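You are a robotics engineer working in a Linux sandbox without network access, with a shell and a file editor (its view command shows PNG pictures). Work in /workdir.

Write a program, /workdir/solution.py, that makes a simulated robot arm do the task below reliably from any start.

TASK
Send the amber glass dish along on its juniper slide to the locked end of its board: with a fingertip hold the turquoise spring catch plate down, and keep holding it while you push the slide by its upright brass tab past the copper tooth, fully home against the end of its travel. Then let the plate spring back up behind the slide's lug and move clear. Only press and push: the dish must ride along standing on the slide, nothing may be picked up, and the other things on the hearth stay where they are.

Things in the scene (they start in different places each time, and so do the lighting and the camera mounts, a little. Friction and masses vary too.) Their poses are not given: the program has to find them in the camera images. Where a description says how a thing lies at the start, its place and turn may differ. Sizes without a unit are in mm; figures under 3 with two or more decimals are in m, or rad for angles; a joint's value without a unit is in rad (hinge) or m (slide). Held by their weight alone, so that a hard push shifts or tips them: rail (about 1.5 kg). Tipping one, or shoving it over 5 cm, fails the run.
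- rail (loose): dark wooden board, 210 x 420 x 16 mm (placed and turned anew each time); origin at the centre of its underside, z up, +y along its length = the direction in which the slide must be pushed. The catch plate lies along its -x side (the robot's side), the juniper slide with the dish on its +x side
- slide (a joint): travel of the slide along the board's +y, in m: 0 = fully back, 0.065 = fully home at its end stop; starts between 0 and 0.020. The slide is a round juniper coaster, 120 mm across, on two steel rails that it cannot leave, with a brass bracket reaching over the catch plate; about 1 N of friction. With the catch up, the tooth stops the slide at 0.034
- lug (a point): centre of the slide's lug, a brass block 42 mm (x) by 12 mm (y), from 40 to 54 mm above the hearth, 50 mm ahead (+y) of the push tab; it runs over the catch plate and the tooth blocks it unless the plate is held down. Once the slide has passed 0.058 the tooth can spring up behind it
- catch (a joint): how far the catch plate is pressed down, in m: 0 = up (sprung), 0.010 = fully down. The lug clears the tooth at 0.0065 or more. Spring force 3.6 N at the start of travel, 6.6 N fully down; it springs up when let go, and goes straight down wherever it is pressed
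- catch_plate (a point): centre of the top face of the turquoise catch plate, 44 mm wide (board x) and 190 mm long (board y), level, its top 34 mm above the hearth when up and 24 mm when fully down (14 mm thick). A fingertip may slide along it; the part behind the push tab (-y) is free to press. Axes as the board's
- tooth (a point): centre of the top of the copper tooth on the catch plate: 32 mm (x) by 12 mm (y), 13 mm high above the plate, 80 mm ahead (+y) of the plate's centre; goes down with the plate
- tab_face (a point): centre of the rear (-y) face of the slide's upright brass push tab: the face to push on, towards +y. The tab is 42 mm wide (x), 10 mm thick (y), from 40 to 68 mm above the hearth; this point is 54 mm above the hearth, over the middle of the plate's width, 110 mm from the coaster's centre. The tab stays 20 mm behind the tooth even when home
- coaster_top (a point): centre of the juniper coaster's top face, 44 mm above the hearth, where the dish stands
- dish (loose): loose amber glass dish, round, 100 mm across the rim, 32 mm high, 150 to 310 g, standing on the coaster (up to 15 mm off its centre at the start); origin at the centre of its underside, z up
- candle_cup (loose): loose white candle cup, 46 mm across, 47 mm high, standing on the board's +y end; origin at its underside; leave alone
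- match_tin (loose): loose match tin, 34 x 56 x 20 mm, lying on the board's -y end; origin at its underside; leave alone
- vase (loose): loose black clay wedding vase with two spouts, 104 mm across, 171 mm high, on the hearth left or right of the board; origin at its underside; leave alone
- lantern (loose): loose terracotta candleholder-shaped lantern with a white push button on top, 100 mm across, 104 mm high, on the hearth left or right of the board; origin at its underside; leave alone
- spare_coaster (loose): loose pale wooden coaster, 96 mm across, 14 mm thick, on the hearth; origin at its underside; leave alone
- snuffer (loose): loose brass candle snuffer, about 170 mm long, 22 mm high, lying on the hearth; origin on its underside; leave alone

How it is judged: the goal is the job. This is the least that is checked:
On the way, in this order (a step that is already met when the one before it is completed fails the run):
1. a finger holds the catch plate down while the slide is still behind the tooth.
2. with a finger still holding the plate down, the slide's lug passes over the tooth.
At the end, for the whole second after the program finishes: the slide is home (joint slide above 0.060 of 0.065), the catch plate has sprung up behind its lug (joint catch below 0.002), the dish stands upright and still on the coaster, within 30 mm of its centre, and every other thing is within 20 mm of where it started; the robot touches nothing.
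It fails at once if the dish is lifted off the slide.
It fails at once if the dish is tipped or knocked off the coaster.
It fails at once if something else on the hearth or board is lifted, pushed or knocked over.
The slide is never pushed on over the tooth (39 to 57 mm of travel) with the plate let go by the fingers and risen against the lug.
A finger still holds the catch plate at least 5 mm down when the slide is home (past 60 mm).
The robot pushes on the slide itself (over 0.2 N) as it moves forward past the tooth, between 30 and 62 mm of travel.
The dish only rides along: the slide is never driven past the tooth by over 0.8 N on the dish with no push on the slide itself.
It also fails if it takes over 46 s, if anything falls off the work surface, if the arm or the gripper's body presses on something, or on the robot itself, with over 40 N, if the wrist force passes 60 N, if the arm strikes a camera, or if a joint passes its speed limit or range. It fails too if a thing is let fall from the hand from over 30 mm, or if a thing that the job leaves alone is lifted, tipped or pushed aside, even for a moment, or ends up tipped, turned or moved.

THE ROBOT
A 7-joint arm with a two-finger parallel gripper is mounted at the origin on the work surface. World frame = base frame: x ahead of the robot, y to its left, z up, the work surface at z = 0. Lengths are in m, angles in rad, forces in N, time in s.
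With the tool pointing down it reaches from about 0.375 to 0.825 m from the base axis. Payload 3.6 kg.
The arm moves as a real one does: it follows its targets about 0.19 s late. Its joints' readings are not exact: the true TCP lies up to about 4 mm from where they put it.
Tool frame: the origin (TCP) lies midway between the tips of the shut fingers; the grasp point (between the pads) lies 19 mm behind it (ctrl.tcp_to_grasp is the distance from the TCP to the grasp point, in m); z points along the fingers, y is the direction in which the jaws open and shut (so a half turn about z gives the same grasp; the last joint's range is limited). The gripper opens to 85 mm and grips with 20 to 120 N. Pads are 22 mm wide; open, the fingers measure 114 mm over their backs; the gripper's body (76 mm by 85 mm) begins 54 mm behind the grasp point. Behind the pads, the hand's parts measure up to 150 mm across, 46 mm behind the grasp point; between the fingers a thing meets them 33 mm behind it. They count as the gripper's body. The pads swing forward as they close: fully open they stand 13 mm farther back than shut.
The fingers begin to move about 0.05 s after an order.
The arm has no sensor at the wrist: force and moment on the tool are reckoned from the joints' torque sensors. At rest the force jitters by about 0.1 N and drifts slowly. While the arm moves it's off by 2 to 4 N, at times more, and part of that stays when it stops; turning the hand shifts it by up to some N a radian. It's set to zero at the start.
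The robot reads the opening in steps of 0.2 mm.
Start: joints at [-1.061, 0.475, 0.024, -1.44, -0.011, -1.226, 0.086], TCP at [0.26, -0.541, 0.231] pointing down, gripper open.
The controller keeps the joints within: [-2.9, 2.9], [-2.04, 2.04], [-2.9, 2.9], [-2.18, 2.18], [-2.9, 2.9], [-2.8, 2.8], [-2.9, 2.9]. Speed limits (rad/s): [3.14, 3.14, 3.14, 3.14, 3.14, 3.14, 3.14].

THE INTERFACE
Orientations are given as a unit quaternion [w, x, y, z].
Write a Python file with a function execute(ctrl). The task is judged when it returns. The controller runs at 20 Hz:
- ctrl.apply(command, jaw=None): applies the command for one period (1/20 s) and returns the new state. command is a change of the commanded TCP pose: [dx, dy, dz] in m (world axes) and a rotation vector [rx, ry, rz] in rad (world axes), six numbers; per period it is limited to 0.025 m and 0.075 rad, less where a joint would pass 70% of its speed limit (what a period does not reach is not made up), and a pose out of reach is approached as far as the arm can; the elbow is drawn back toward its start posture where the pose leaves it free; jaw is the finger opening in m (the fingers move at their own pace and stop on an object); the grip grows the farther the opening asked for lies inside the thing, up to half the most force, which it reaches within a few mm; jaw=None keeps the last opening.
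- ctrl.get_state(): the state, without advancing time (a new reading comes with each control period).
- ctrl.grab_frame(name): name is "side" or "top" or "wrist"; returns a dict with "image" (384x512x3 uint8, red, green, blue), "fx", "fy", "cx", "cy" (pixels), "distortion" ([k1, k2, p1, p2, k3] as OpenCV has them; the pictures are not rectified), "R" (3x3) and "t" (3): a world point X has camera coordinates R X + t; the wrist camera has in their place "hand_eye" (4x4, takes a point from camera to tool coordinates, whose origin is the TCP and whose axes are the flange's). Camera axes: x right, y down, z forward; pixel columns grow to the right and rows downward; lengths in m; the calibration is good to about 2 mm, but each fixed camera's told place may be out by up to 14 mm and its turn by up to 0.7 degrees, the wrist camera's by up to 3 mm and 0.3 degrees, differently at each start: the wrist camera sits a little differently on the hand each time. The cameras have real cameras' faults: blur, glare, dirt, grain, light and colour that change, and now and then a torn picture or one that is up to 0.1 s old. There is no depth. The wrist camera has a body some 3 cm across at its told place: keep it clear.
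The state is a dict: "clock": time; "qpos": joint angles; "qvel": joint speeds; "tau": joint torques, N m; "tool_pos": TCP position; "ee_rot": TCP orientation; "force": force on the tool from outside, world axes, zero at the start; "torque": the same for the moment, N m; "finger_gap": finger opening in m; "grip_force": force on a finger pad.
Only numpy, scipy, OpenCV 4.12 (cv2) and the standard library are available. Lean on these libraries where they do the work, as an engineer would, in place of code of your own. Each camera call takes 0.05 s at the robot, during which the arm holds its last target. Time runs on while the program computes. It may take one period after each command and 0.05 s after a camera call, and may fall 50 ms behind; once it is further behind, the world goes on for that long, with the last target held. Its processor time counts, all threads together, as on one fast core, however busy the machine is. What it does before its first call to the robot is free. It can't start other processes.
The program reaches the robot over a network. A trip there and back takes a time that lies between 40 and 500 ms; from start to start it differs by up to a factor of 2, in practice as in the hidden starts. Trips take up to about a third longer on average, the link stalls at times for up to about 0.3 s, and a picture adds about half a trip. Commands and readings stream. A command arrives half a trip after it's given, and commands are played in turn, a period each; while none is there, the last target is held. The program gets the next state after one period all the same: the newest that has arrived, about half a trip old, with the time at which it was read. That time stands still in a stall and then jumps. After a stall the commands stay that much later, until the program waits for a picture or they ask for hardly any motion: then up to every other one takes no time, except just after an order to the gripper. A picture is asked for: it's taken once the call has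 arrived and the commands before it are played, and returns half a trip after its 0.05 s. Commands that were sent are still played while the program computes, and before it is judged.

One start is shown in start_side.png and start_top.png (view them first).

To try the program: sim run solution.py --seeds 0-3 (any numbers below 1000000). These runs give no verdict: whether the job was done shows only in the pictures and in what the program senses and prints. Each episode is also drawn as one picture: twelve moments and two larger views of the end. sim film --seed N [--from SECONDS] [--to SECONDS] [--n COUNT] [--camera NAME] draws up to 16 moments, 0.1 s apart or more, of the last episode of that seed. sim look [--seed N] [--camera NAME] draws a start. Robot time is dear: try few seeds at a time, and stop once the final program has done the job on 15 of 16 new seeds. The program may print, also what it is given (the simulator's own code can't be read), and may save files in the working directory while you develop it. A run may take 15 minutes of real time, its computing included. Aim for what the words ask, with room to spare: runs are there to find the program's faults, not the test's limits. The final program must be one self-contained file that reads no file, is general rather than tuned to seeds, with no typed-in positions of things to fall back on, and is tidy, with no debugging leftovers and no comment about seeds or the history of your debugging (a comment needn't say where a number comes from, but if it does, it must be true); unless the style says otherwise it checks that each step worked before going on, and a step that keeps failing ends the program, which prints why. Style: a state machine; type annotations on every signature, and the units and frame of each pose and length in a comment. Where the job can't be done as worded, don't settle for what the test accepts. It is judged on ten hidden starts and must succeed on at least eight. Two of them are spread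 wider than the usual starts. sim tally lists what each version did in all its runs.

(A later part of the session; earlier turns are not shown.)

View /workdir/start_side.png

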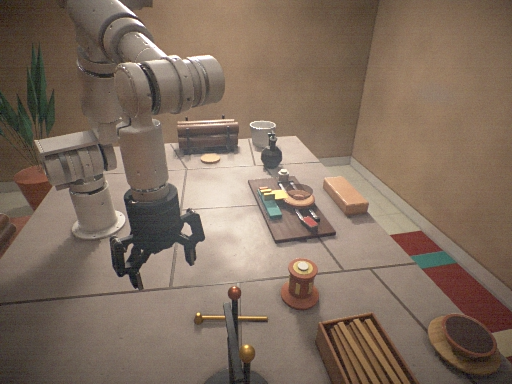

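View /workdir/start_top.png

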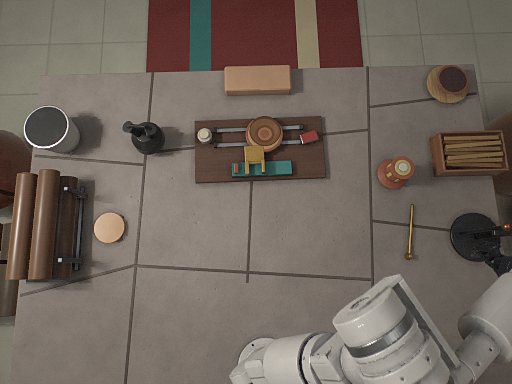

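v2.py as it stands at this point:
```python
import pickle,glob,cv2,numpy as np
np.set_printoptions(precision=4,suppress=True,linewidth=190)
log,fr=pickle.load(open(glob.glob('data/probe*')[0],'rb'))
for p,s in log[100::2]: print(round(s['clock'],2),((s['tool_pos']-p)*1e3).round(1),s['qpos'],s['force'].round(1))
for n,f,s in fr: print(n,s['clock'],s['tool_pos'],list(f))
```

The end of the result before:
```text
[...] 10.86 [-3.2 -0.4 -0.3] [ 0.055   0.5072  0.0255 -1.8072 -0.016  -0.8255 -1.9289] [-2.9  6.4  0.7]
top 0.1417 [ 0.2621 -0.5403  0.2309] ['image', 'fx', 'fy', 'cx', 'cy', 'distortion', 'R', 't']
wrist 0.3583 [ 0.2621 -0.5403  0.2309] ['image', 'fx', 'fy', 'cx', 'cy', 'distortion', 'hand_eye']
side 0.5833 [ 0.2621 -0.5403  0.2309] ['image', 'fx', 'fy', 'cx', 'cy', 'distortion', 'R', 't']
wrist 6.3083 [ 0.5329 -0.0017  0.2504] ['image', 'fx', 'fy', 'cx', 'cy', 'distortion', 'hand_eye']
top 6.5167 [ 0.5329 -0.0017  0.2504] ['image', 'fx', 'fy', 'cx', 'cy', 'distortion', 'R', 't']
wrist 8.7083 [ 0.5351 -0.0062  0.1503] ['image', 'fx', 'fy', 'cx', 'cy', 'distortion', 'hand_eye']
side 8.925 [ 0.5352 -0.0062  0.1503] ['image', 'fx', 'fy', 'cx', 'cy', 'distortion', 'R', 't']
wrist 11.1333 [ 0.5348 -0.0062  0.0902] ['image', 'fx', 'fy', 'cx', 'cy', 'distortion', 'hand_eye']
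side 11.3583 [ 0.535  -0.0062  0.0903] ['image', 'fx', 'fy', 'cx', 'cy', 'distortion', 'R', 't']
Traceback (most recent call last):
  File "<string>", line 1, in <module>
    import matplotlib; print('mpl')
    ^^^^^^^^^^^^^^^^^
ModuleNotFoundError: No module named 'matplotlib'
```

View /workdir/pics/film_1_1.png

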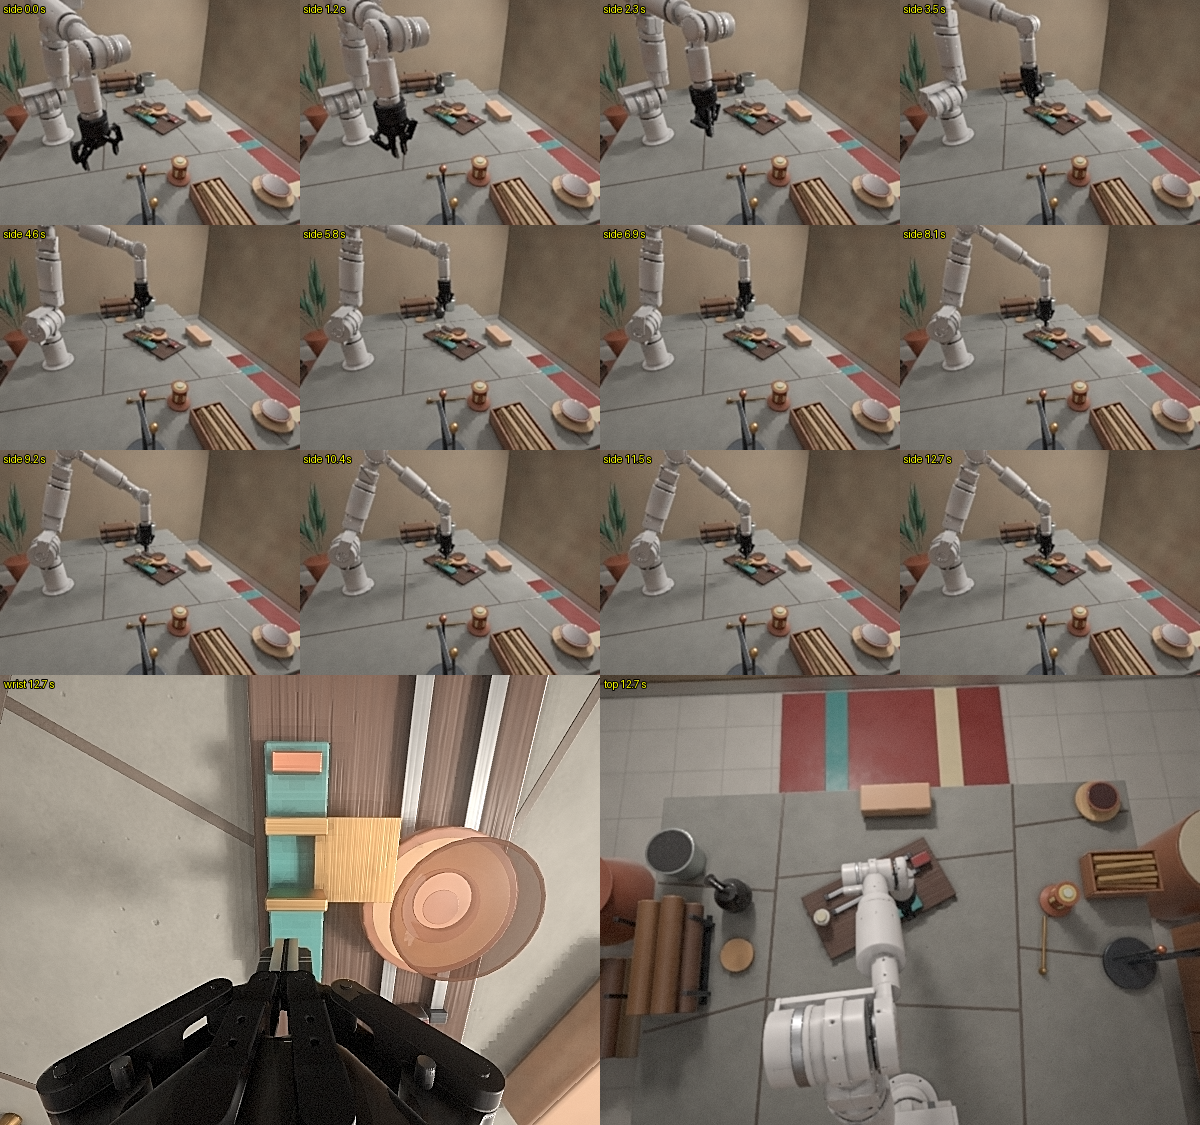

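```bash
cd /workdir; cat > part_vision.py <<'E'
"""Hold the spring catch down with the shut fingertips and push the slide home by its tab.

Frames (lengths in m, angles in rad, forces in N, times in s):
  world  the robot's base frame, z up from the hearth.
  plate  origin on the hearth under the centre of the catch plate, axes as the board's:
         +y is the way the slide is pushed, z is the world's z.
  tool   origin at the TCP, z along the fingers, y the way the jaws move.
"""
from __future__ import annotations

import itertools
from collections.abc import Callable
from dataclasses import dataclass
from enum import Enum, auto
from typing import Any

import cv2
import numpy as np
from scipy.spatial.transform import Rotation

Array = np.ndarray

# The mechanism: m, plate frame, with the slide fully back and the catch up.
PLATE_WIDTH = 0.044
PLATE_LENGTH = 0.190
PLATE_TOP = 0.034
CATCH_TRAVEL = 0.010
SLIDE_TRAVEL = 0.065
TOOTH = (0.074, 0.086, 0.034, 0.047)  # rear y, front y, bottom z, top z
LUG = (0.028, 0.040, 0.040, 0.054)
TAB = (-0.021, -0.011, 0.040, 0.068)

# Vision.
TURQUOISE = 0.12  # least (green - red) / (green + red) of the plate
REACH = (0.30, 0.85)  # m from the base axis: where the plate is looked for
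MAP_STEP = 0.001  # m per cell of an overhead map
MIN_MATCH = 0.6  # least correlation between a picture and the mechanism's model


class StepFailed(Exception):
    """A step did not do its work; the message says why."""


@dataclass(frozen=True)
class PlatePose:
    """The plate frame in the world."""

    origin: Array  # m, world
    yaw: float  # rad about world z

    @property
    def axes(self) -> Array:
        """The plate's axes as columns, world."""
        return Rotation.from_euler("z", self.yaw).as_matrix()

    def to_world(self, points: Array) -> Array:
        """Points (m) from the plate frame to the world."""
        return np.asarray(points) @ self.axes.T + self.origin

    def to_plate(self, points: Array) -> Array:
        """Points (m) from the world to the plate frame."""
        return (np.asarray(points) - self.origin) @ self.axes


@dataclass(frozen=True)
class Reading:
    """The mechanism as one picture shows it."""

    shift: float  # m along plate y: how far it lies ahead of the assumed plate pose
    slide: float  # m of slide travel
    catch: float  # m that the catch is down
    match: float  # correlation between picture and model


class View:
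    """One picture, placed in the world; `rot` and `eye` (m) are the camera's world pose."""

    def __init__(self, frame: dict[str, Any], rot: Array, eye: Array) -> None:
        self.rot, self.eye = rot, eye
        self.matrix = np.array([[frame["fx"], 0, frame["cx"]], [0, frame["fy"], frame["cy"]], [0, 0, 1]])
        self.distortion = np.asarray(frame["distortion"], float)
        self.image = cv2.GaussianBlur(frame["image"].astype(np.float32), (0, 0), 0.7)

    def turquoise(self, points: Array) -> Array:
        """How turquoise the picture is at a grid of world points (m); 0 outside it."""
        local = (points.reshape(-1, 3) - self.eye) @ self.rot
        pixels, _ = cv2.projectPoints(local, np.zeros(3), np.zeros(3), self.matrix, self.distortion)
        pixels = pixels.reshape(*points.shape[:2], 2).astype(np.float32)
        colour = cv2.remap(self.image, pixels, None, cv2.INTER_LINEAR)
        return turquoise_of(colour)

    def on_plane(self, pixels: Array, height: float) -> Array:
        """World points (m) where the pixels' rays meet the level plane at `height` (m, world z)."""
        flat = cv2.undistortPoints(pixels.astype(float).reshape(-1, 1, 2), self.matrix, self.distortion)
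        rays = np.c_[flat.reshape(-1, 2), np.ones(len(flat))] @ self.rot.T
        return self.eye + rays * ((height - self.eye[2]) / rays[:, 2:])


def turquoise_of(colour: Array) -> Array:
    """Green over red as a share of both, damped in the dark where grain rules."""
    red, green = colour[..., 0], colour[..., 1]
    return (green - red) / (green + red + 20.0)


def find_plate(view: View) -> PlatePose:
    """Fit a rectangle to the turquoise patches, which the bracket cuts apart."""
    mask = (turquoise_of(view.image) > TURQUOISE).astype(np.uint8)
    mask = cv2.morphologyEx(mask, cv2.MORPH_OPEN, np.ones((3, 3), np.uint8))
    patches = []  # outlines: m, world xy
    for outline in cv2.findContours(mask, cv2.RETR_EXTERNAL, cv2.CHAIN_APPROX_NONE)[0]:
        points = view.on_plane(outline, PLATE_TOP)[:, :2].astype(np.float32)
        if REACH[0] < np.linalg.norm(points.mean(axis=0)) < REACH[1]:
            patches.append(points)
    patches = sorted(patches, key=cv2.contourArea, reverse=True)[:6]
    best_area, best = 0.0, None
    for count in range(1, len(patches) + 1):
        for group in itertools.combinations(patches, count):
            centre, size, angle = cv2.minAreaRect(np.vstack(group))
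            area = sum(cv2.contourArea(patch) for patch in group)
            fits = abs(min(size) - PLATE_WIDTH) < 0.012 and abs(max(size) - PLATE_LENGTH) < 0.018
            if fits and area > best_area:
                best_area, best = area, (centre, np.radians(angle + (90 if size[0] > size[1] else 0)))
    if best is None or best_area < 0.15 * PLATE_WIDTH * PLATE_LENGTH:
        raise StepFailed("no turquoise shape of the catch plate's size is in view")
    centre, yaw = best
    if np.dot(centre, [np.cos(yaw), np.sin(yaw)]) < 0:  # the board's +x leads away from the robot
        yaw += np.pi
    return PlatePose(np.array([*centre, 0.0]), float(yaw))


def shadow(box: tuple[float, ...], dy: Array, dz: Array, eye: Array) -> tuple[Array, Array]:
    """The span of plate y (m) at the height PLATE_TOP that a box, moved by dy and dz (m), hides from `eye` (m, plate)."""
    corners = [eye[1] + (y + dy - eye[1]) * (eye[2] - PLATE_TOP) / (eye[2] - z - dz)
               for y in box[:2] for z in box[2:]]
    return np.min(corners, axis=0), np.max(corners, axis=0)


def read_mechanism(view: View, plate: PlatePose, start: float, catches: Array) -> Reading:
    """Match the turquoise stripes along the plate's middle against those the mechanism would leave bare.

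    Only what is seen ahead of `start` (m, plate y) is used; `catches` are the catch depths (m) to try.
    """
    step = 0.0005  # m
    ys = np.arange(start, PLATE_LENGTH / 2 + 0.02, step)
    grid = np.stack(np.meshgrid(np.linspace(-0.010, 0.006, 9), ys, [PLATE_TOP]), axis=-1)[:, :, 0]
    seen = np.median(view.turquoise(plate.to_world(grid)), axis=1)
    seen = np.clip(seen / TURQUOISE, -0.5, 1.5)
    seen -= seen.mean()
    total = np.r_[0.0, np.cumsum(seen)]
    edges = np.r_[ys, ys[-1] + step] - step / 2

    eye = plate.to_plate(view.eye)
    shift, slide, catch = (a.ravel() for a in np.meshgrid(
        np.arange(-0.012, 0.012, step), np.arange(-0.004, SLIDE_TRAVEL + 0.005, step), catches))
    face = (-PLATE_LENGTH / 2, PLATE_LENGTH / 2, PLATE_TOP, PLATE_TOP)
    rear, front = np.clip(shadow(face, shift, -catch, eye), edges[0], edges[-1])
    covers = np.array([shadow(TAB, shift + slide, 0.0, eye), shadow(LUG, shift + slide, 0.0, eye),
                       shadow(TOOTH, shift, -catch, eye)]).clip(rear, front)
    # With the covers' starts and ends sorted apart, the bare spans lie from each end to the next start.
    lows = np.vstack([rear, np.sort(covers[:, 1], axis=0)])
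    highs = np.maximum(np.vstack([np.sort(covers[:, 0], axis=0), front]), lows)
    overlap = (np.interp(highs, edges, total) - np.interp(lows, edges, total)).sum(axis=0)
    bare = (highs - lows).sum(axis=0) / step
    match = overlap / (np.linalg.norm(seen) * np.sqrt(bare * (1 - bare / len(ys))) + 1e-9)
    best = int(np.argmax(match))
    if match[best] < MIN_MATCH:
        raise StepFailed("the tab, lug and tooth cannot be made out")
    return Reading(float(shift[best]), float(slide[best]), float(catch[best]), float(match[best]))
E
cat > t1.py <<'E'
import pickle,glob,time
from part_vision import *
np.set_printoptions(precision=4,suppress=True,linewidth=190)
log,fr=pickle.load(open(glob.glob('data/probe*')[0],'rb'))
def mk(n,f,s):
    if n!='wrist': return View(f,f['R'].T,-f['R'].T@f['t'])
    R=Rotation.from_quat(s['ee_rot'],scalar_first=True).as_matrix();H=f['hand_eye']
    return View(f,R@H[:3,:3],s['tool_pos']+R@H[:3,3])
for k in (0,3,5,7):
    v=mk(*fr[k])
    try: p=find_plate(v);print(p)
    except StepFailed as e: print(e)
    if k:
        t=time.time();print(read_mechanism(v,p,-.115 if k==3 else -.06,np.array([0.])),time.time()-t)
        t=time.time();print(read_mechanism(v,p,-.115 if k==3 else -.06,np.arange(-4,11,2)*1e-3),time.time()-t)
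f=dict(fr[0][1])
for k in range(1,7):
    f['image']=cv2.imread(f'pics/look_{k}.png')[...,::-1];v=mk('top',f,None);print(find_plate(v),np.percentile(turquoise_of(v.image)[100:250,150:350],[50,95,99,99.7]))
E
python3 t1.py
```

```text
no turquoise shape of the catch plate's size is in view
PlatePose(origin=array([0.5258, 0.0244, 0.    ]), yaw=0.43107330221497564)
Reading(shift=1.0408340855860843e-17, slide=0.006, catch=0.0, match=0.9497658687155075) 0.0036041736602783203
Reading(shift=1.0408340855860843e-17, slide=0.006, catch=0.0, match=0.9497658687155075) 0.021050214767456055
PlatePose(origin=array([0.5255, 0.0241, 0.    ]), yaw=0.4442238252302188)
Reading(shift=1.0408340855860843e-17, slide=0.006, catch=0.0, match=0.9150898409655368) 0.0029320716857910156
Reading(shift=0.0010000000000000113, slide=0.005000000000000001, catch=0.006, match=0.915793329071972) 0.01554417610168457
PlatePose(origin=array([0.5252, 0.0251, 0.    ]), yaw=0.4430125196979099)
Reading(shift=-0.001499999999999991, slide=0.006500000000000001, catch=0.0, match=0.8407233803287839) 0.002896547317504883
Reading(shift=1.0408340855860843e-17, slide=0.005000000000000001, catch=0.006, match=0.844514746277053) 0.016106367111206055
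Traceback (most recent call last):
  File "/workdir/t1.py", line 18, in <module>
    f['image']=cv2.imread(f'pics/look_{k}.png')[...,::-1];v=mk('top',f,None);print(find_plate(v),np.percentile(turquoise_of(v.image)[100:250,150:350],[50,95,99,99.7]))
                                                                                   ~~~~~~~~~~^^^
  File "/workdir/part_vision.py", line 124, in find_plate
    raise StepFailed("no turquoise shape of the catch plate's size is in view")
part_vision.StepFailed: no turquoise shape of the catch plate's size is in view
```

```bash
cd /workdir; cat > t2.py <<'E'
import pickle,glob,time
from part_vision import *
log,fr=pickle.load(open(glob.glob('data/probe*')[0],'rb'))
o=[]
for k in range(1,7):
    im=cv2.imread(f'pics/look_{k}.png')[...,::-1].astype(np.float32)
    t=turquoise_of(cv2.GaussianBlur(im,(0,0),.7))[140:230,190:350]
    g=cv2.cvtColor(np.uint8(np.clip(t*400+80,0,255)),cv2.COLOR_GRAY2BGR);g[t>.12,2]=0
    o.append(cv2.resize(g,(512,288),interpolation=cv2.INTER_NEAREST))
for k in (3,5,7):
    t=turquoise_of(cv2.GaussianBlur(fr[k][1]['image'].astype(np.float32),(0,0),.7))
    g=cv2.cvtColor(np.uint8(np.clip(t*400+80,0,255)),cv2.COLOR_GRAY2BGR);g[t>.12,2]=0
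    o.append(cv2.resize(g[20:270,140:380],(512,533),interpolation=cv2.INTER_NEAREST))
cv2.imwrite('z.png',cv2.vconcat([cv2.hconcat(o[k:k+3]) for k in (0,3,6)]))
E
python3 t2.py
```

View /workdir/z.png

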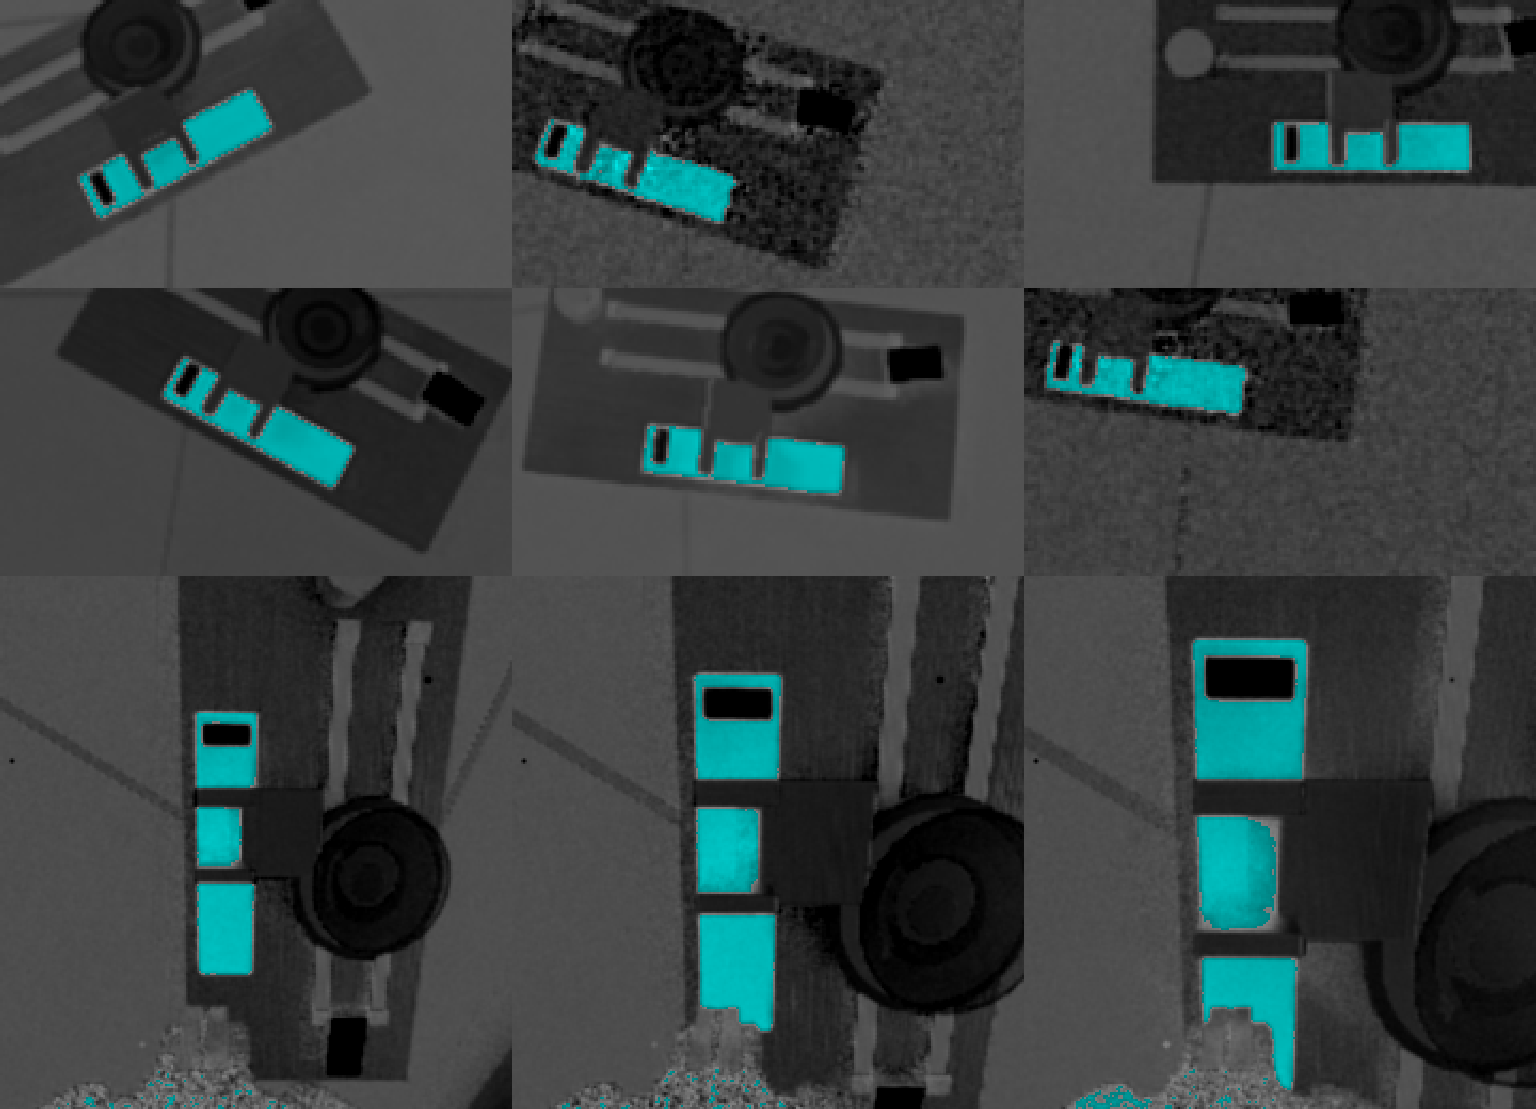

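```bash
cd /workdir; python3 - <<'E'
s=open('part_vision.py').read()
s=s.replace("    mask = cv2.morphologyEx(mask, cv2.MORPH_OPEN, np.ones((3, 3), np.uint8))\n","")
s=s.replace("""        points = view.on_plane(outline""","""        if len(outline) < 10:  # grain
            continue
        points = view.on_plane(outline""")
s=s.replace("np.linspace(-0.010, 0.006, 9)","np.linspace(-0.012, 0.002, 9)").replace("np.clip(seen / TURQUOISE, -0.5, 1.5)","np.clip(seen, -0.08, 0.08)")
s=s.replace("abs(min(size) - PLATE_WIDTH) < 0.012 and abs(max(size) - PLATE_LENGTH) < 0.018","abs(min(size) - PLATE_WIDTH) < 0.015 and abs(max(size) - PLATE_LENGTH) < 0.020")
open('part_vision.py','w').write(s)
E
python3 t1.py
cat > logger.py <<'E'

_execute = execute
def execute(ctrl):
    import pickle
    log=[];fr=[]
    class W:
        tcp_to_grasp=ctrl.tcp_to_grasp
        P=np.array(ctrl.get_state()['tool_pos'])
        def get_state(s): return ctrl.get_state()
        def apply(s,c,jaw=None):
            st=ctrl.apply(c,jaw);s.P=s.P+np.array(c[:3]);log.append((s.P,st));return st
        def grab_frame(s,n):
            f=ctrl.grab_frame(n);fr.append((n,f,ctrl.get_state()));return f
    try: _execute(W())
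    finally:
        name='data/run_%06d.pkl'%(int(fr[0][1]['image'].sum())%10**6);print(name)
        pickle.dump((log,fr),open(name,'wb'))
E
cat > exp.py <<'E'

def execute(ctrl):
    s=ctrl.get_state();P=np.array(s['tool_pos']);Q=Rotation.from_quat(s['ee_rot'],scalar_first=True)
    def step(d,r=np.zeros(3)):
        nonlocal P,s
        P=P+d;s=ctrl.apply(np.r_[d,r],0.);return s
    def go(p,q,T):
        nonlocal Q
        dp=p-P;dr=(q*Q.inv()).as_rotvec();u=np.linspace(0,1,int(T*20)+1);u=u*u*(3-2*u)
        for k in np.diff(u): step(dp*k,dr*k)
        Q=q
    def look(n):
        f=ctrl.grab_frame(n);s=ctrl.get_state()
        if n!='wrist': return View(f,f['R'].T,-f['R'].T@f['t'])
        R=Rotation.from_quat(s['ee_rot'],scalar_first=True).as_matrix();H=f['hand_eye']
        return View(f,R@H[:3,:3],s['tool_pos']+R@H[:3,3])
    hand=lambda p:Rotation.from_matrix(p.axes@np.array([[0,1,0],[1,0,0],[0,0,-1.]]))
    p=find_plate(look('top'));print(p)
    go(P+[0,0,.05],Q,.5);go(p.to_world([0,-.068,.28]),hand(p),3);go(p.to_world([0,-.068,.2]),Q,.8);go(P,Q,.8)
    v=look('wrist');p=find_plate(v);r=read_mechanism(v,p,-.11,np.zeros(1));print(p,r)
    go(p.to_world([0,-.053+r.slide,.046]),hand(p),2);go(P,Q,.6);look('wrist')
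    f0=s['force'][2]
    while P[2]>.014 and s['force'][2]-f0<15: step(np.array([0,0,-.00025]))
    go(P,Q,.6);zb=s['tool_pos'][2];print('bottom',zb,P[2]);look('wrist')
    while s['force'][2]-f0>7 and P[2]<zb+.004: step(np.array([0,0,.00015]))
    go(P,Q,.6);look('wrist')
    while p.to_plate(P)[1]<.012: step(p.axes[:,1]*.00075)
    f1=s['force']@p.axes[:,1]
    while p.to_plate(P)[1]<.041 and s['force']@p.axes[:,1]-f1>-7: step(p.axes[:,1]*.0003)
    go(P,Q,.6);v=look('wrist');print(read_mechanism(v,p,.025,np.array([.009])));look('side')
    go(P-p.axes[:,1]*.008,Q,.6);go(P+[0,0,.06],Q,1);go(p.to_world([0,-.068,.2]),Q,1.2);go(P,Q,.8)
    v=look('wrist');print(find_plate(v),read_mechanism(v,p,-.11,np.arange(-4,11,2)*1e-3))
E
cat part_vision.py exp.py logger.py > dev.py; sim run dev.py --seeds 2
```

```text
PlatePose(origin=array([0.5136, 0.044 , 0.    ]), yaw=0.4379195902977832)
PlatePose(origin=array([0.5261, 0.0245, 0.    ]), yaw=0.42676340875435953)
Reading(shift=1.0408340855860843e-17, slide=0.006, catch=0.0, match=0.9362531737431866) 0.003343343734741211
Reading(shift=1.0408340855860843e-17, slide=0.006, catch=-0.002, match=0.9404139870255375) 0.0180814266204834
PlatePose(origin=array([0.5256, 0.0241, 0.    ]), yaw=0.44510153654648166)
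Reading(shift=1.0408340855860843e-17, slide=0.006500000000000001, catch=0.0, match=0.9080790364237912) 0.0026962757110595703
Reading(shift=0.0010000000000000113, slide=0.0055, catch=0.006, match=0.9111049277178569) 0.013885736465454102
PlatePose(origin=array([0.5255, 0.0245, 0.    ]), yaw=0.4439563772777476)
Reading(shift=-0.00049999999999999, slide=0.006, catch=0.0, match=0.8502587269802545) 0.0028085708618164062
Reading(shift=0.0015000000000000117, slide=0.004, catch=0.01, match=0.8561488793976292) 0.015237092971801758
PlatePose(origin=array([0.5133, 0.0439, 0.    ]), yaw=0.45359335857733557) [0.0161 0.0204 0.2338 0.2452]
PlatePose(origin=array([0.4986, 0.096 , 0.    ]), yaw=5.934384308151129) [-0.0286 -0.0027  0.2361  0.2619]
PlatePose(origin=array([ 0.5133, -0.1224,  0.    ]), yaw=6.2419366703197845) [0.0038 0.0107 0.2252 0.2493]
PlatePose(origin=array([ 0.5283, -0.0356,  0.    ]), yaw=5.7442804126902205) [-0.0297 -0.0243  0.2319  0.2451]
PlatePose(origin=array([ 0.4933, -0.0088,  0.    ]), yaw=6.1169802198668854) [0.0071 0.0125 0.2431 0.2625]
PlatePose(origin=array([0.5785, 0.0956, 0.    ]), yaw=6.104500646998774) [-0.0424 -0.0173  0.2313  0.2548]
seed 2: ran (30.97 s)
  peaks (forces smoothed over 0.04 s; joint_speed as a share of its limit): {'wrist_N': 29.96, 'joint_speed': 0.16}
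  printed:
    PlatePose(origin=array([0.52290505, 0.07912877, 0.        ]), yaw=5.8877998948893)
    PlatePose(origin=array([0.51451707, 0.07253663, 0.        ]), yaw=5.85695835893731) Reading(shift=1.0408340855860843e-17, slide=0.012, catch=0.0, match=0.9750735731530565)
    bottom 0.023205669472396873 0.020749999999999963
    Reading(shift=-0.0019999999999999914, slide=0.066, catch=0.009, match=0.8771014341933119)
    PlatePose(origin=array([0.51275623, 0.07275031, 0.        ]), yaw=5.870853801398962) Reading(shift=0.0005000000000000109, slide=0.065, catch=-0.004, match=0.9479306655224128)
    data/run_687545.pkl
seed 2 drawn, picture: /workdir/pics/film_2_2.png
1 run
```

```bash
cd /workdir; cat > v3.py <<'E'
import pickle,sys
from part_vision import *
np.set_printoptions(precision=1,suppress=True,linewidth=190)
log,fr=pickle.load(open(sys.argv[1],'rb'))
def mk(n,f,s):
    R=Rotation.from_quat(s['ee_rot'],scalar_first=True).as_matrix();H=f['hand_eye']
    return View(f,R@H[:3,:3],s['tool_pos']+R@H[:3,3])
p=find_plate(mk(*fr[1]))
for P,s in log[::int(sys.argv[2])]:
    if P[2]<.05: print('%.2f'%s['clock'],p.to_plate(P)*1e3,p.to_plate(s['tool_pos'])*1e3,s['force']@p.axes,s['finger_gap'])
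i=[f['image'][...,::-1] for n,f,s in fr[1:]]
while len(i)%3:i.append(i[0]*0)
cv2.imwrite('z.png',cv2.vconcat([cv2.hconcat(i[k:k+3]) for k in range(0,len(i),3)]))
E
python3 v3.py data/run_687545.pkl 2
```

View /workdir/z.png

```text
7.46 [  0.1 -41.3  48.5] [ -0.7 -43.9  63.8] [-2.9  1.1  0.1] 0.0
7.56 [  0.  -41.   46.3] [ -1.  -43.2  57.1] [-3.   0.1  0.4] 0.0
7.65 [  0. -41.  46.] [ -1.2 -42.6  52.4] [-2.8  0.1 -0. ] 0.0
7.77 [  0. -41.  46.] [ -1.4 -42.2  48.6] [-2.4  0.3 -0.4] 0.0
7.86 [  0. -41.  46.] [ -1.5 -42.1  47.2] [-2.5  0.3 -0.3] 0.0
7.96 [  0. -41.  46.] [ -1.8 -42.3  46.6] [-2.2  0.2 -0.1] 0.0
8.05 [  0. -41.  46.] [ -2.2 -42.5  46.2] [-1.9  0.5 -0.1] 0.0
8.16 [  0. -41.  46.] [ -2.6 -42.8  45.9] [-2.1  0.6  0. ] 0.0
8.43 [  0.  -41.   45.7] [ -2.2 -42.5  46.1] [-1.9  0.5 -0.2] 0.0
8.52 [  0.  -41.   45.2] [ -2.  -42.3  46.2] [-1.8  0.4 -0.4] 0.0
8.62 [  0.  -41.   44.7] [ -1.8 -42.2  46.1] [-2.   0.  -0.5] 0.0
8.72 [  0.  -41.   44.2] [ -1.7 -42.1  45.7] [-1.9  0.1 -0.5] 0.0
8.82 [  0.  -41.   43.7] [ -1.6 -42.1  45.3] [-1.5 -0.  -0.4] 0.0
8.93 [  0.  -41.   43.2] [ -1.5 -42.   44.8] [-1.4  0.1 -0.4] 0.0
9.02 [  0.  -41.   42.7] [ -1.5 -42.   44.4] [-1.5  0.2 -0.2] 0.0
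9.12 [  0.  -41.   42.2] [ -1.5 -42.   43.8] [-1.4  0.2 -0.3] 0.0
9.22 [  0.  -41.   41.7] [ -1.5 -42.   43.4] [-1.5  0.  -0.3] 0.0
9.32 [  0.  -41.   41.2] [ -1.5 -42.   42.9] [-1.4 -0.1 -0.3] 0.0
9.42 [  0.  -41.   40.7] [ -1.5 -42.   42.4] [-1.7 -0.1 -0.2] 0.0
9.53 [  0.  -41.   40.2] [ -1.5 -42.   41.9] [-1.6 -0.5 -0. ] 0.0
9.62 [  0.  -41.   39.7] [ -1.5 -42.   41.4] [-1.8 -0.2  0.2] 0.0
9.62 [  0.  -41.   39.2] [ -1.5 -42.   41.4] [-1.8 -0.2  0.2] 0.0
9.82 [  0.  -41.   38.7] [ -1.5 -42.   40.5] [-2.  -0.1  0.2] 0.0
9.93 [  0.  -41.   38.2] [ -1.5 -42.   40.1] [-1.9 -0.2  0.1] 0.0
10.03 [  0.  -41.   37.7] [ -1.5 -42.   39.7] [-1.9 -0.1  0.3] 0.0
10.12 [  0.  -41.   37.2] [ -1.5 -42.   39.3] [-1.6 -0.2 -0.1] 0.0
10.21 [  0.  -41.   36.7] [ -1.5 -42.   38.8] [-1.7 -0.2 -0.1] 0.0
10.32 [  0.  -41.   36.2] [ -1.5 -42.   38.2] [-1.5 -0.2 -0.3] 0.0
10.42 [  0.  -41.   35.7] [ -1.5 -42.   37.8] [-1.6 -0.2 -0.1] 0.0
10.52 [  0.  -41.   35.2] [ -1.5 -42.   37.3] [-1.7 -0.4 -0.3] 0.0
10.62 [  0.  -41.   34.7] [ -1.5 -42.   36.7] [-1.5 -0.3 -0.2] 0.0
10.72 [  0.  -41.   34.2] [ -1.5 -42.   36.3] [-1.3  0.1 -0.2] 0.0
10.82 [  0.  -41.   33.7] [ -1.5 -42.   35.8] [-1.2 -0.3 -0.2] 0.0
10.93 [  0.  -41.   33.2] [ -1.5 -42.   35.2] [-1.1 -0.6 -0.3] 0.0
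11.03 [  0.  -41.   32.7] [ -1.5 -42.   34.7] [-1.  -0.7 -0.1] 0.0
11.12 [  0.  -41.   32.2] [ -1.5 -42.   34.2] [-1.  -0.5  0. ] 0.0
11.22 [  0.  -41.   31.7] [ -1.5 -42.   33.8] [-1.2 -0.3  0. ] 0.0
11.32 [  0.  -41.   31.2] [ -1.4 -42.   33.4] [-1.9 -1.   3.1] 0.0
11.42 [  0.  -41.   30.7] [ -1.4 -42.   32.9] [-2.  -0.8  3.3] 0.0
11.53 [  0.  -41.   30.2] [ -1.4 -42.   32.4] [-2.  -1.1  3.3] 0.0
11.62 [  0.  -41.   29.7] [ -1.4 -42.   31.8] [-2.  -0.7  3.4] 0.0
11.72 [  0.  -41.   29.2] [ -1.4 -42.   31.3] [-1.7 -1.   3.7] 0.0
11.82 [  0.  -41.   28.7] [ -1.4 -42.   30.8] [-1.5 -0.9  4.1] 0.0
11.92 [  0.  -41.   28.2] [ -1.4 -42.   30.3] [-1.6 -0.8  4.4] 0.0
12.02 [  0.  -41.   27.7] [ -1.4 -42.   29.8] [-1.4 -0.7  4.5] 0.0
12.12 [  0.  -41.   27.2] [ -1.4 -42.   29.3] [-1.3 -0.7  4.4] 0.0
12.22 [  0.  -41.   26.7] [ -1.4 -42.   28.8] [-1.3 -0.7  4.5] 0.0
12.32 [  0.  -41.   26.2] [ -1.4 -42.   28.3] [-1.3 -0.8  4.7] 0.0
12.43 [  0.  -41.   25.7] [ -1.4 -42.   27.8] [-1.3 -0.7  4.9] 0.0
12.53 [  0.  -41.   25.2] [ -1.4 -42.   27.3] [-1.2 -0.9  5.1] 0.0
12.62 [  0.  -41.   24.7] [ -1.4 -42.   26.8] [-1.6 -1.   5.2] 0.0
12.72 [  0.  -41.   24.2] [ -1.4 -42.   26.3] [-1.5 -1.3  5.5] 0.0
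12.82 [  0.  -41.   23.7] [ -1.4 -42.   25.8] [-2.  -1.5  5.7] 0.0
12.92 [  0.  -41.   23.2] [ -1.4 -42.   25.4] [-2.2 -1.7  5.9] 0.0
13.02 [  0.  -41.   22.7] [ -1.4 -42.   24.9] [-2.3 -1.6  5.9] 0.0
13.12 [  0.  -41.   22.2] [ -1.4 -42.   24.4] [-2.4 -1.7  6. ] 0.0
13.22 [  0.  -41.   21.7] [ -1.4 -42.   23.9] [-2.8 -1.8  6.3] 0.0
13.32 [  0.  -41.   21.2] [ -1.4 -42.   23.6] [-3.7 -1.9 11. ] 0.0
13.43 [  0.  -41.   20.7] [ -1.4 -42.   23.5] [-4.6 -2.7 16.4] 0.0
13.52 [  0.  -41.   20.7] [ -1.3 -42.   23.4] [-5.7 -3.2 20.8] 0.0
13.62 [  0.  -41.   20.7] [ -1.3 -42.   23.3] [-6.6 -3.5 25.5] 0.0
13.72 [  0.  -41.   20.7] [ -1.3 -42.   23.2] [-7.5 -4.  28. ] 0.0
13.82 [  0.  -41.   20.7] [ -1.3 -42.   23.2] [-7.6 -4.3 28.8] 0.0
13.93 [  0.  -41.   20.7] [ -1.3 -42.   23.2] [-7.6 -4.  29. ] 0.0
14.02 [  0.  -41.   20.7] [ -1.3 -42.   23.2] [-7.8 -4.3 29.2] 0.0
14.31 [  0. -41.  21.] [ -1.3 -42.   23.2] [-7.8 -4.3 29.3] 0.0
14.40 [  0.  -41.   21.3] [ -1.3 -42.   23.2] [-7.9 -4.3 28.9] 0.0
14.51 [  0.  -41.   21.6] [ -1.3 -42.   23.2] [-7.9 -4.3 28. ] 0.0
14.60 [  0.  -41.   21.9] [ -1.3 -42.   23.3] [-7.7 -4.3 27.1] 0.0
14.71 [  0.  -41.   22.2] [ -1.3 -42.   23.3] [-7.7 -4.2 25.9] 0.0
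14.81 [  0.  -41.   22.5] [ -1.3 -42.   23.3] [-7.7 -4.3 24.6] 0.0
14.91 [  0.  -41.   22.8] [ -1.3 -42.   23.3] [-7.1 -4.2 23.1] 0.0
15.01 [  0.  -41.   23.1] [ -1.3 -42.   23.4] [-6.5 -3.8 20.9] 0.0
15.11 [  0.  -41.   23.4] [ -1.3 -42.   23.4] [-6.2 -3.5 18.8] 0.0
15.20 [  0.  -41.   23.7] [ -1.3 -42.   23.5] [-5.7 -3.3 17.2] 0.0
15.31 [  0. -41.  24.] [ -1.3 -42.   23.5] [-4.9 -2.8 15.1] 0.0
15.40 [  0.  -41.   24.3] [ -1.4 -42.   23.6] [-4.5 -2.5 13.6] 0.0
15.50 [  0.  -41.   24.6] [ -1.4 -42.   23.6] [-4.  -2.1 11.8] 0.0
15.61 [  0.  -41.   24.9] [ -1.4 -42.   23.6] [-3.5 -1.8  9.8] 0.0
15.71 [  0.  -41.   25.2] [ -1.4 -42.   23.7] [-2.8 -1.6  7.8] 0.0
15.80 [  0.  -41.   25.5] [ -1.4 -42.   23.7] [-2.4 -1.2  6.2] 0.0
15.89 [  0.  -41.   25.5] [ -1.4 -42.   23.8] [-2.4 -1.1  6.3] 0.0
16.01 [  0.  -41.   25.5] [ -1.4 -42.   23.9] [-2.2 -1.   6.4] 0.0
16.11 [  0.  -41.   25.5] [ -1.4 -42.   23.9] [-2.3 -1.   6.5] 0.0
16.21 [  0.  -41.   25.5] [ -1.4 -42.   24. ] [-2.1 -0.9  6.3] 0.0
16.31 [  0.  -41.   25.5] [ -1.4 -42.   24. ] [-2.2 -0.9  6.4] 0.0
16.39 [  0.  -41.   25.5] [ -1.4 -42.   24. ] [-2.1 -1.   6.4] 0.0
16.66 [  0.  -39.5  25.5] [ -1.4 -42.   24.1] [-2.1 -0.7  6.3] 0.0
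16.75 [  0.  -38.   25.5] [ -1.4 -42.   24.1] [-2.4 -1.2  6.2] 0.0
16.79 [  0.  -36.5  25.5] [ -1.4 -42.   24.2] [-2.7 -1.4  6.1] 0.0
16.95 [ -0.  -35.   25.5] [ -1.4 -41.9  24.5] [-3.4 -5.1  6. ] 0.0
17.05 [ -0.  -33.5  25.5] [ -1.4 -41.9  24.8] [-3.9 -5.9  5.6] 0.0
17.15 [ -0.  -32.   25.5] [ -1.  -41.1  25.1] [-3.8 -5.3  5.1] 0.0
17.19 [ -0.  -30.5  25.5] [ -0.8 -40.6  25.3] [-3.6 -5.4  5. ] 0.0
17.36 [ -0.  -29.   25.5] [ -0.  -38.5  25.8] [-3.3 -5.7  5. ] 0.0
17.46 [ -0.  -27.5  25.5] [  0.2 -37.   25.9] [-2.5 -5.4  4.1] 0.0
17.56 [ -0.  -26.   25.5] [  0.4 -35.8  26. ] [-2.3 -5.7  4.2] 0.0
17.66 [ -0.  -24.5  25.5] [  0.6 -34.7  26. ] [-2.2 -5.7  4.2] 0.0
17.75 [ -0.  -23.   25.5] [  0.7 -33.6  26.1] [-2.3 -5.4  4. ] 0.0
17.85 [ -0.  -21.5  25.5] [  0.9 -32.4  26.1] [-2.2 -5.8  4.5] 0.0
17.96 [ -0.  -20.   25.5] [  1.1 -31.   26.2] [-2.4 -5.8  4.3] 0.0
18.05 [ -0.  -18.5  25.5] [  1.2 -29.9  26.2] [-2.  -5.6  4.6] 0.0
18.15 [ -0.  -17.   25.5] [  1.3 -28.6  26.3] [-2.1 -5.4  4.7] 0.0
18.26 [ -0.  -15.5  25.5] [  1.5 -27.2  26.3] [-2.  -4.8  5.6] 0.0
18.35 [ -0.  -14.   25.5] [  1.6 -26.1  26.3] [-2.1 -4.7  5.4] -0.0
18.46 [ -0.  -12.5  25.5] [  1.7 -24.5  26.4] [-2.3 -4.8  5.6] -0.0
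18.56 [ -0.  -11.   25.5] [  1.8 -23.1  26.4] [-2.4 -4.7  5.2] -0.0
18.65 [-0.  -9.5 25.5] [  1.8 -21.8  26.4] [-2.2 -4.8  5.2] -0.0
18.76 [-0.  -8.  25.5] [  1.9 -20.3  26.4] [-2.7 -4.7  5.1] -0.0
18.86 [-0.  -6.5 25.5] [  1.9 -19.2  26.4] [-2.5 -5.4  5.7] -0.0
18.95 [-0.  -5.  25.5] [  1.9 -18.   26.4] [-2.7 -5.2  5.4] -0.0
18.97 [-0.  -3.5 25.5] [  1.9 -17.8  26.4] [-2.9 -5.   5.4] -0.0
19.16 [-0.  -2.  25.5] [  2.  -15.2  26.4] [-3.4 -5.2  5.1] -0.0
19.26 [-0.  -0.5 25.5] [  2.1 -14.   26.4] [-3.2 -5.1  5.1] -0.0
19.36 [-0.   1.  25.5] [  2.1 -12.9  26.4] [-2.9 -5.1  4.9] -0.0
19.46 [-0.   2.5 25.5] [  2.2 -11.5  26.4] [-2.3 -4.8  4.6] -0.0
19.56 [-0.   4.  25.5] [  2.2 -10.   26.4] [-2.9 -5.1  4.5] -0.0
19.66 [-0.   5.5 25.5] [ 2.2 -8.5 26.4] [-3.  -5.2  4.8] -0.0
19.76 [-0.   7.  25.5] [ 2.2 -7.1 26.4] [-2.4 -5.6  4.9] -0.0
19.84 [-0.   8.5 25.5] [ 2.3 -5.8 26.4] [-2.6 -5.6  4.9] -0.0
19.96 [-0.  10.  25.5] [ 2.3 -4.1 26.4] [-2.4 -4.9  4.4] -0.0
20.05 [-0.  11.5 25.5] [ 2.3 -2.7 26.4] [-2.5 -5.5  3.9] -0.0
20.15 [-0.  12.5 25.5] [ 2.3 -1.2 26.4] [-2.7 -5.8  3.9] -0.0
20.26 [-0.  13.1 25.5] [ 2.3  0.4 26.4] [-2.8 -5.8  3.9] -0.0
20.35 [-0.  13.7 25.5] [ 2.4  1.8 26.4] [-2.7 -6.   3.7] -0.0
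20.45 [-0.  14.3 25.5] [ 2.4  3.3 26.4] [-2.6 -5.9  3.8] -0.0
20.56 [-0.  14.9 25.5] [ 2.4  4.3 26.4] [-2.3 -5.8  3.7] -0.0
20.66 [-0.  15.5 25.5] [ 2.4  5.  26.4] [-2.3 -5.9  3.6] -0.0
20.75 [-0.  16.1 25.5] [ 2.4  5.6 26.4] [-2.6 -6.   3.6] -0.0
20.86 [-0.  16.7 25.5] [ 2.4  6.3 26.4] [-2.5 -6.2  3.6] -0.0
20.96 [-0.  17.3 25.5] [ 2.4  6.9 26.4] [-2.5 -6.   3.8] -0.0
21.06 [-0.  17.9 25.5] [ 2.4  7.5 26.4] [-2.6 -5.4  3.6] -0.0
21.16 [-0.  18.5 25.5] [ 2.4  8.1 26.4] [-2.6 -5.5  3.7] -0.0
21.25 [-0.  19.1 25.5] [ 2.4  8.6 26.4] [-2.8 -5.6  3.7] -0.0
21.36 [-0.  19.7 25.5] [ 2.4  9.3 26.4] [-2.7 -5.6  3.9] -0.0
21.45 [-0.  20.3 25.5] [ 2.4  9.8 26.4] [-2.6 -5.6  3.7] -0.0
21.55 [-0.  20.9 25.5] [ 2.4 10.4 26.4] [-2.5 -5.5  3.8] -0.0
21.66 [-0.  21.5 25.5] [ 2.5 11.1 26.4] [-2.3 -5.7  4.1] -0.0
21.75 [-0.  22.1 25.5] [ 2.5 11.6 26.4] [-2.6 -5.7  4.1] -0.0
21.85 [-0.  22.7 25.5] [ 2.5 12.2 26.4] [-2.3 -6.   4. ] -0.0
21.96 [-0.  23.3 25.5] [ 2.5 12.9 26.4] [-1.8 -6.2  4.1] -0.0
22.06 [-0.  23.9 25.5] [ 2.5 13.5 26.4] [-1.6 -6.3  3.7] -0.0
22.15 [-0.  24.5 25.5] [ 2.5 14.  26.4] [-1.9 -6.1  4.2] -0.0
22.25 [-0.  25.1 25.5] [ 2.5 14.6 26.4] [-1.9 -5.9  4.3] -0.0
22.35 [-0.  25.7 25.5] [ 2.5 15.2 26.4] [-1.8 -6.   4.3] -0.0
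22.46 [-0.  26.3 25.5] [ 2.5 15.9 26.4] [-1.7 -6.5  4.3] -0.0
22.56 [-0.  26.9 25.5] [ 2.5 16.5 26.4] [-1.7 -6.7  4.1] -0.0
22.66 [-0.  27.5 25.5] [ 2.5 17.1 26.4] [-1.7 -6.7  4. ] -0.0
22.76 [-0.  28.1 25.5] [ 2.5 17.7 26.4] [-1.7 -7.   4.4] -0.0
22.86 [-0.  28.7 25.5] [ 2.5 18.3 26.4] [-1.8 -6.6  4.4] -0.0
22.95 [-0.  29.3 25.5] [ 2.5 18.8 26.4] [-1.6 -6.4  4.6] -0.0
23.05 [-0.  29.9 25.5] [ 2.6 19.4 26.4] [-2.  -6.7  4.9] -0.0
23.14 [-0.  30.5 25.5] [ 2.6 20.  26.4] [-2.  -6.8  5.1] -0.0
23.24 [-0.  31.1 25.5] [ 2.6 20.6 26.4] [-2.2 -6.7  5.1] -0.0
23.36 [-0.  31.7 25.5] [ 2.6 21.3 26.4] [-2.4 -6.4  5.1] -0.0
23.46 [-0.  32.3 25.5] [ 2.6 21.9 26.4] [-2.4 -6.9  5.3] -0.0
23.56 [-0.  32.9 25.5] [ 2.6 22.5 26.4] [-2.3 -6.9  5.5] -0.0
23.66 [-0.  33.5 25.5] [ 2.6 23.1 26.4] [-2.5 -6.9  5.2] -0.0
23.75 [-0.  34.1 25.5] [ 2.6 23.6 26.4] [-2.4 -6.9  5.6] -0.0
23.86 [-0.  34.7 25.5] [ 2.6 24.3 26.4] [-2.4 -7.   6. ] -0.0
23.96 [-0.  35.3 25.5] [ 2.6 24.9 26.4] [-2.4 -6.7  6. ] -0.0
24.04 [-0.  35.9 25.5] [ 2.6 25.4 26.4] [-2.7 -6.6  5.9] -0.0
24.16 [-0.  36.5 25.5] [ 2.6 26.1 26.4] [-2.3 -6.4  6.2] -0.0
24.24 [-0.  37.1 25.5] [ 2.6 26.6 26.4] [-2.2 -6.1  6.2] -0.0
24.35 [-0.  37.7 25.5] [ 2.6 27.2 26.4] [-2.  -6.7  6.3] -0.0
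24.44 [-0.  38.3 25.5] [ 2.6 27.8 26.4] [-1.8 -6.5  6.1] -0.0
24.55 [-0.  38.9 25.5] [ 2.6 28.4 26.4] [-1.8 -6.4  6.1] -0.0
24.65 [-0.  39.5 25.5] [ 2.7 29.  26.4] [-1.7 -6.8  6.4] -0.0
24.76 [-0.  40.1 25.5] [ 2.7 29.7 26.4] [-2.  -6.8  6.3] -0.0
24.86 [-0.  40.7 25.5] [ 2.7 30.3 26.4] [-1.7 -7.   6.6] -0.0
24.96 [-0.  41.  25.5] [ 2.7 30.9 26.4] [-1.4 -7.   6.4] -0.0
25.05 [-0.  41.  25.5] [ 2.7 31.4 26.4] [-1.6 -7.1  6. ] -0.0
25.06 [-0.  41.  25.5] [ 2.7 31.5 26.4] [-1.6 -7.   6. ] -0.0
25.25 [-0.  41.  25.5] [ 2.7 32.6 26.4] [-1.5 -6.7  5.6] -0.0
25.35 [-0.  41.  25.5] [ 2.7 32.8 26.4] [-1.6 -6.9  5.4] -0.0
25.45 [-0.  41.  25.5] [ 2.7 32.8 26.4] [-1.6 -7.1  5.5] -0.0
25.85 [-0.  40.9 25.5] [ 2.7 32.8 26.4] [-1.5 -7.6  5.8] -0.0
25.94 [-0.  39.8 25.5] [ 2.7 32.8 26.4] [-1.5 -7.6  5.7] -0.0
26.05 [-0.  38.  25.5] [ 2.7 32.8 26.4] [-1.4 -7.5  5.8] -0.0
26.15 [-0.  36.1 25.5] [ 2.7 32.8 26.4] [-1.3 -7.6  5.7] -0.0
26.24 [-0.  34.3 25.5] [ 2.7 32.8 26.4] [-2.4 -6.   5.7] 0.0
26.34 [-0.  33.2 25.5] [ 2.7 32.8 26. ] [-1.6 -5.3  7.4] 0.0
26.37 [-0. 33. 26.] [ 2.7 32.8 25.9] [-1.5 -4.9  8.4] 0.0
26.55 [-0.  33.  29.2] [ 2.7 32.7 25.4] [-1.  -1.8 11.6] -0.0
26.64 [-0.  33.  34.9] [ 2.7 32.7 25.4] [-0.8 -1.8 11.7] -0.0
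26.75 [-0.  33.  42.5] [ 2.7 32.7 25.7] [-0.4 -2.6  7.4] -0.0
```

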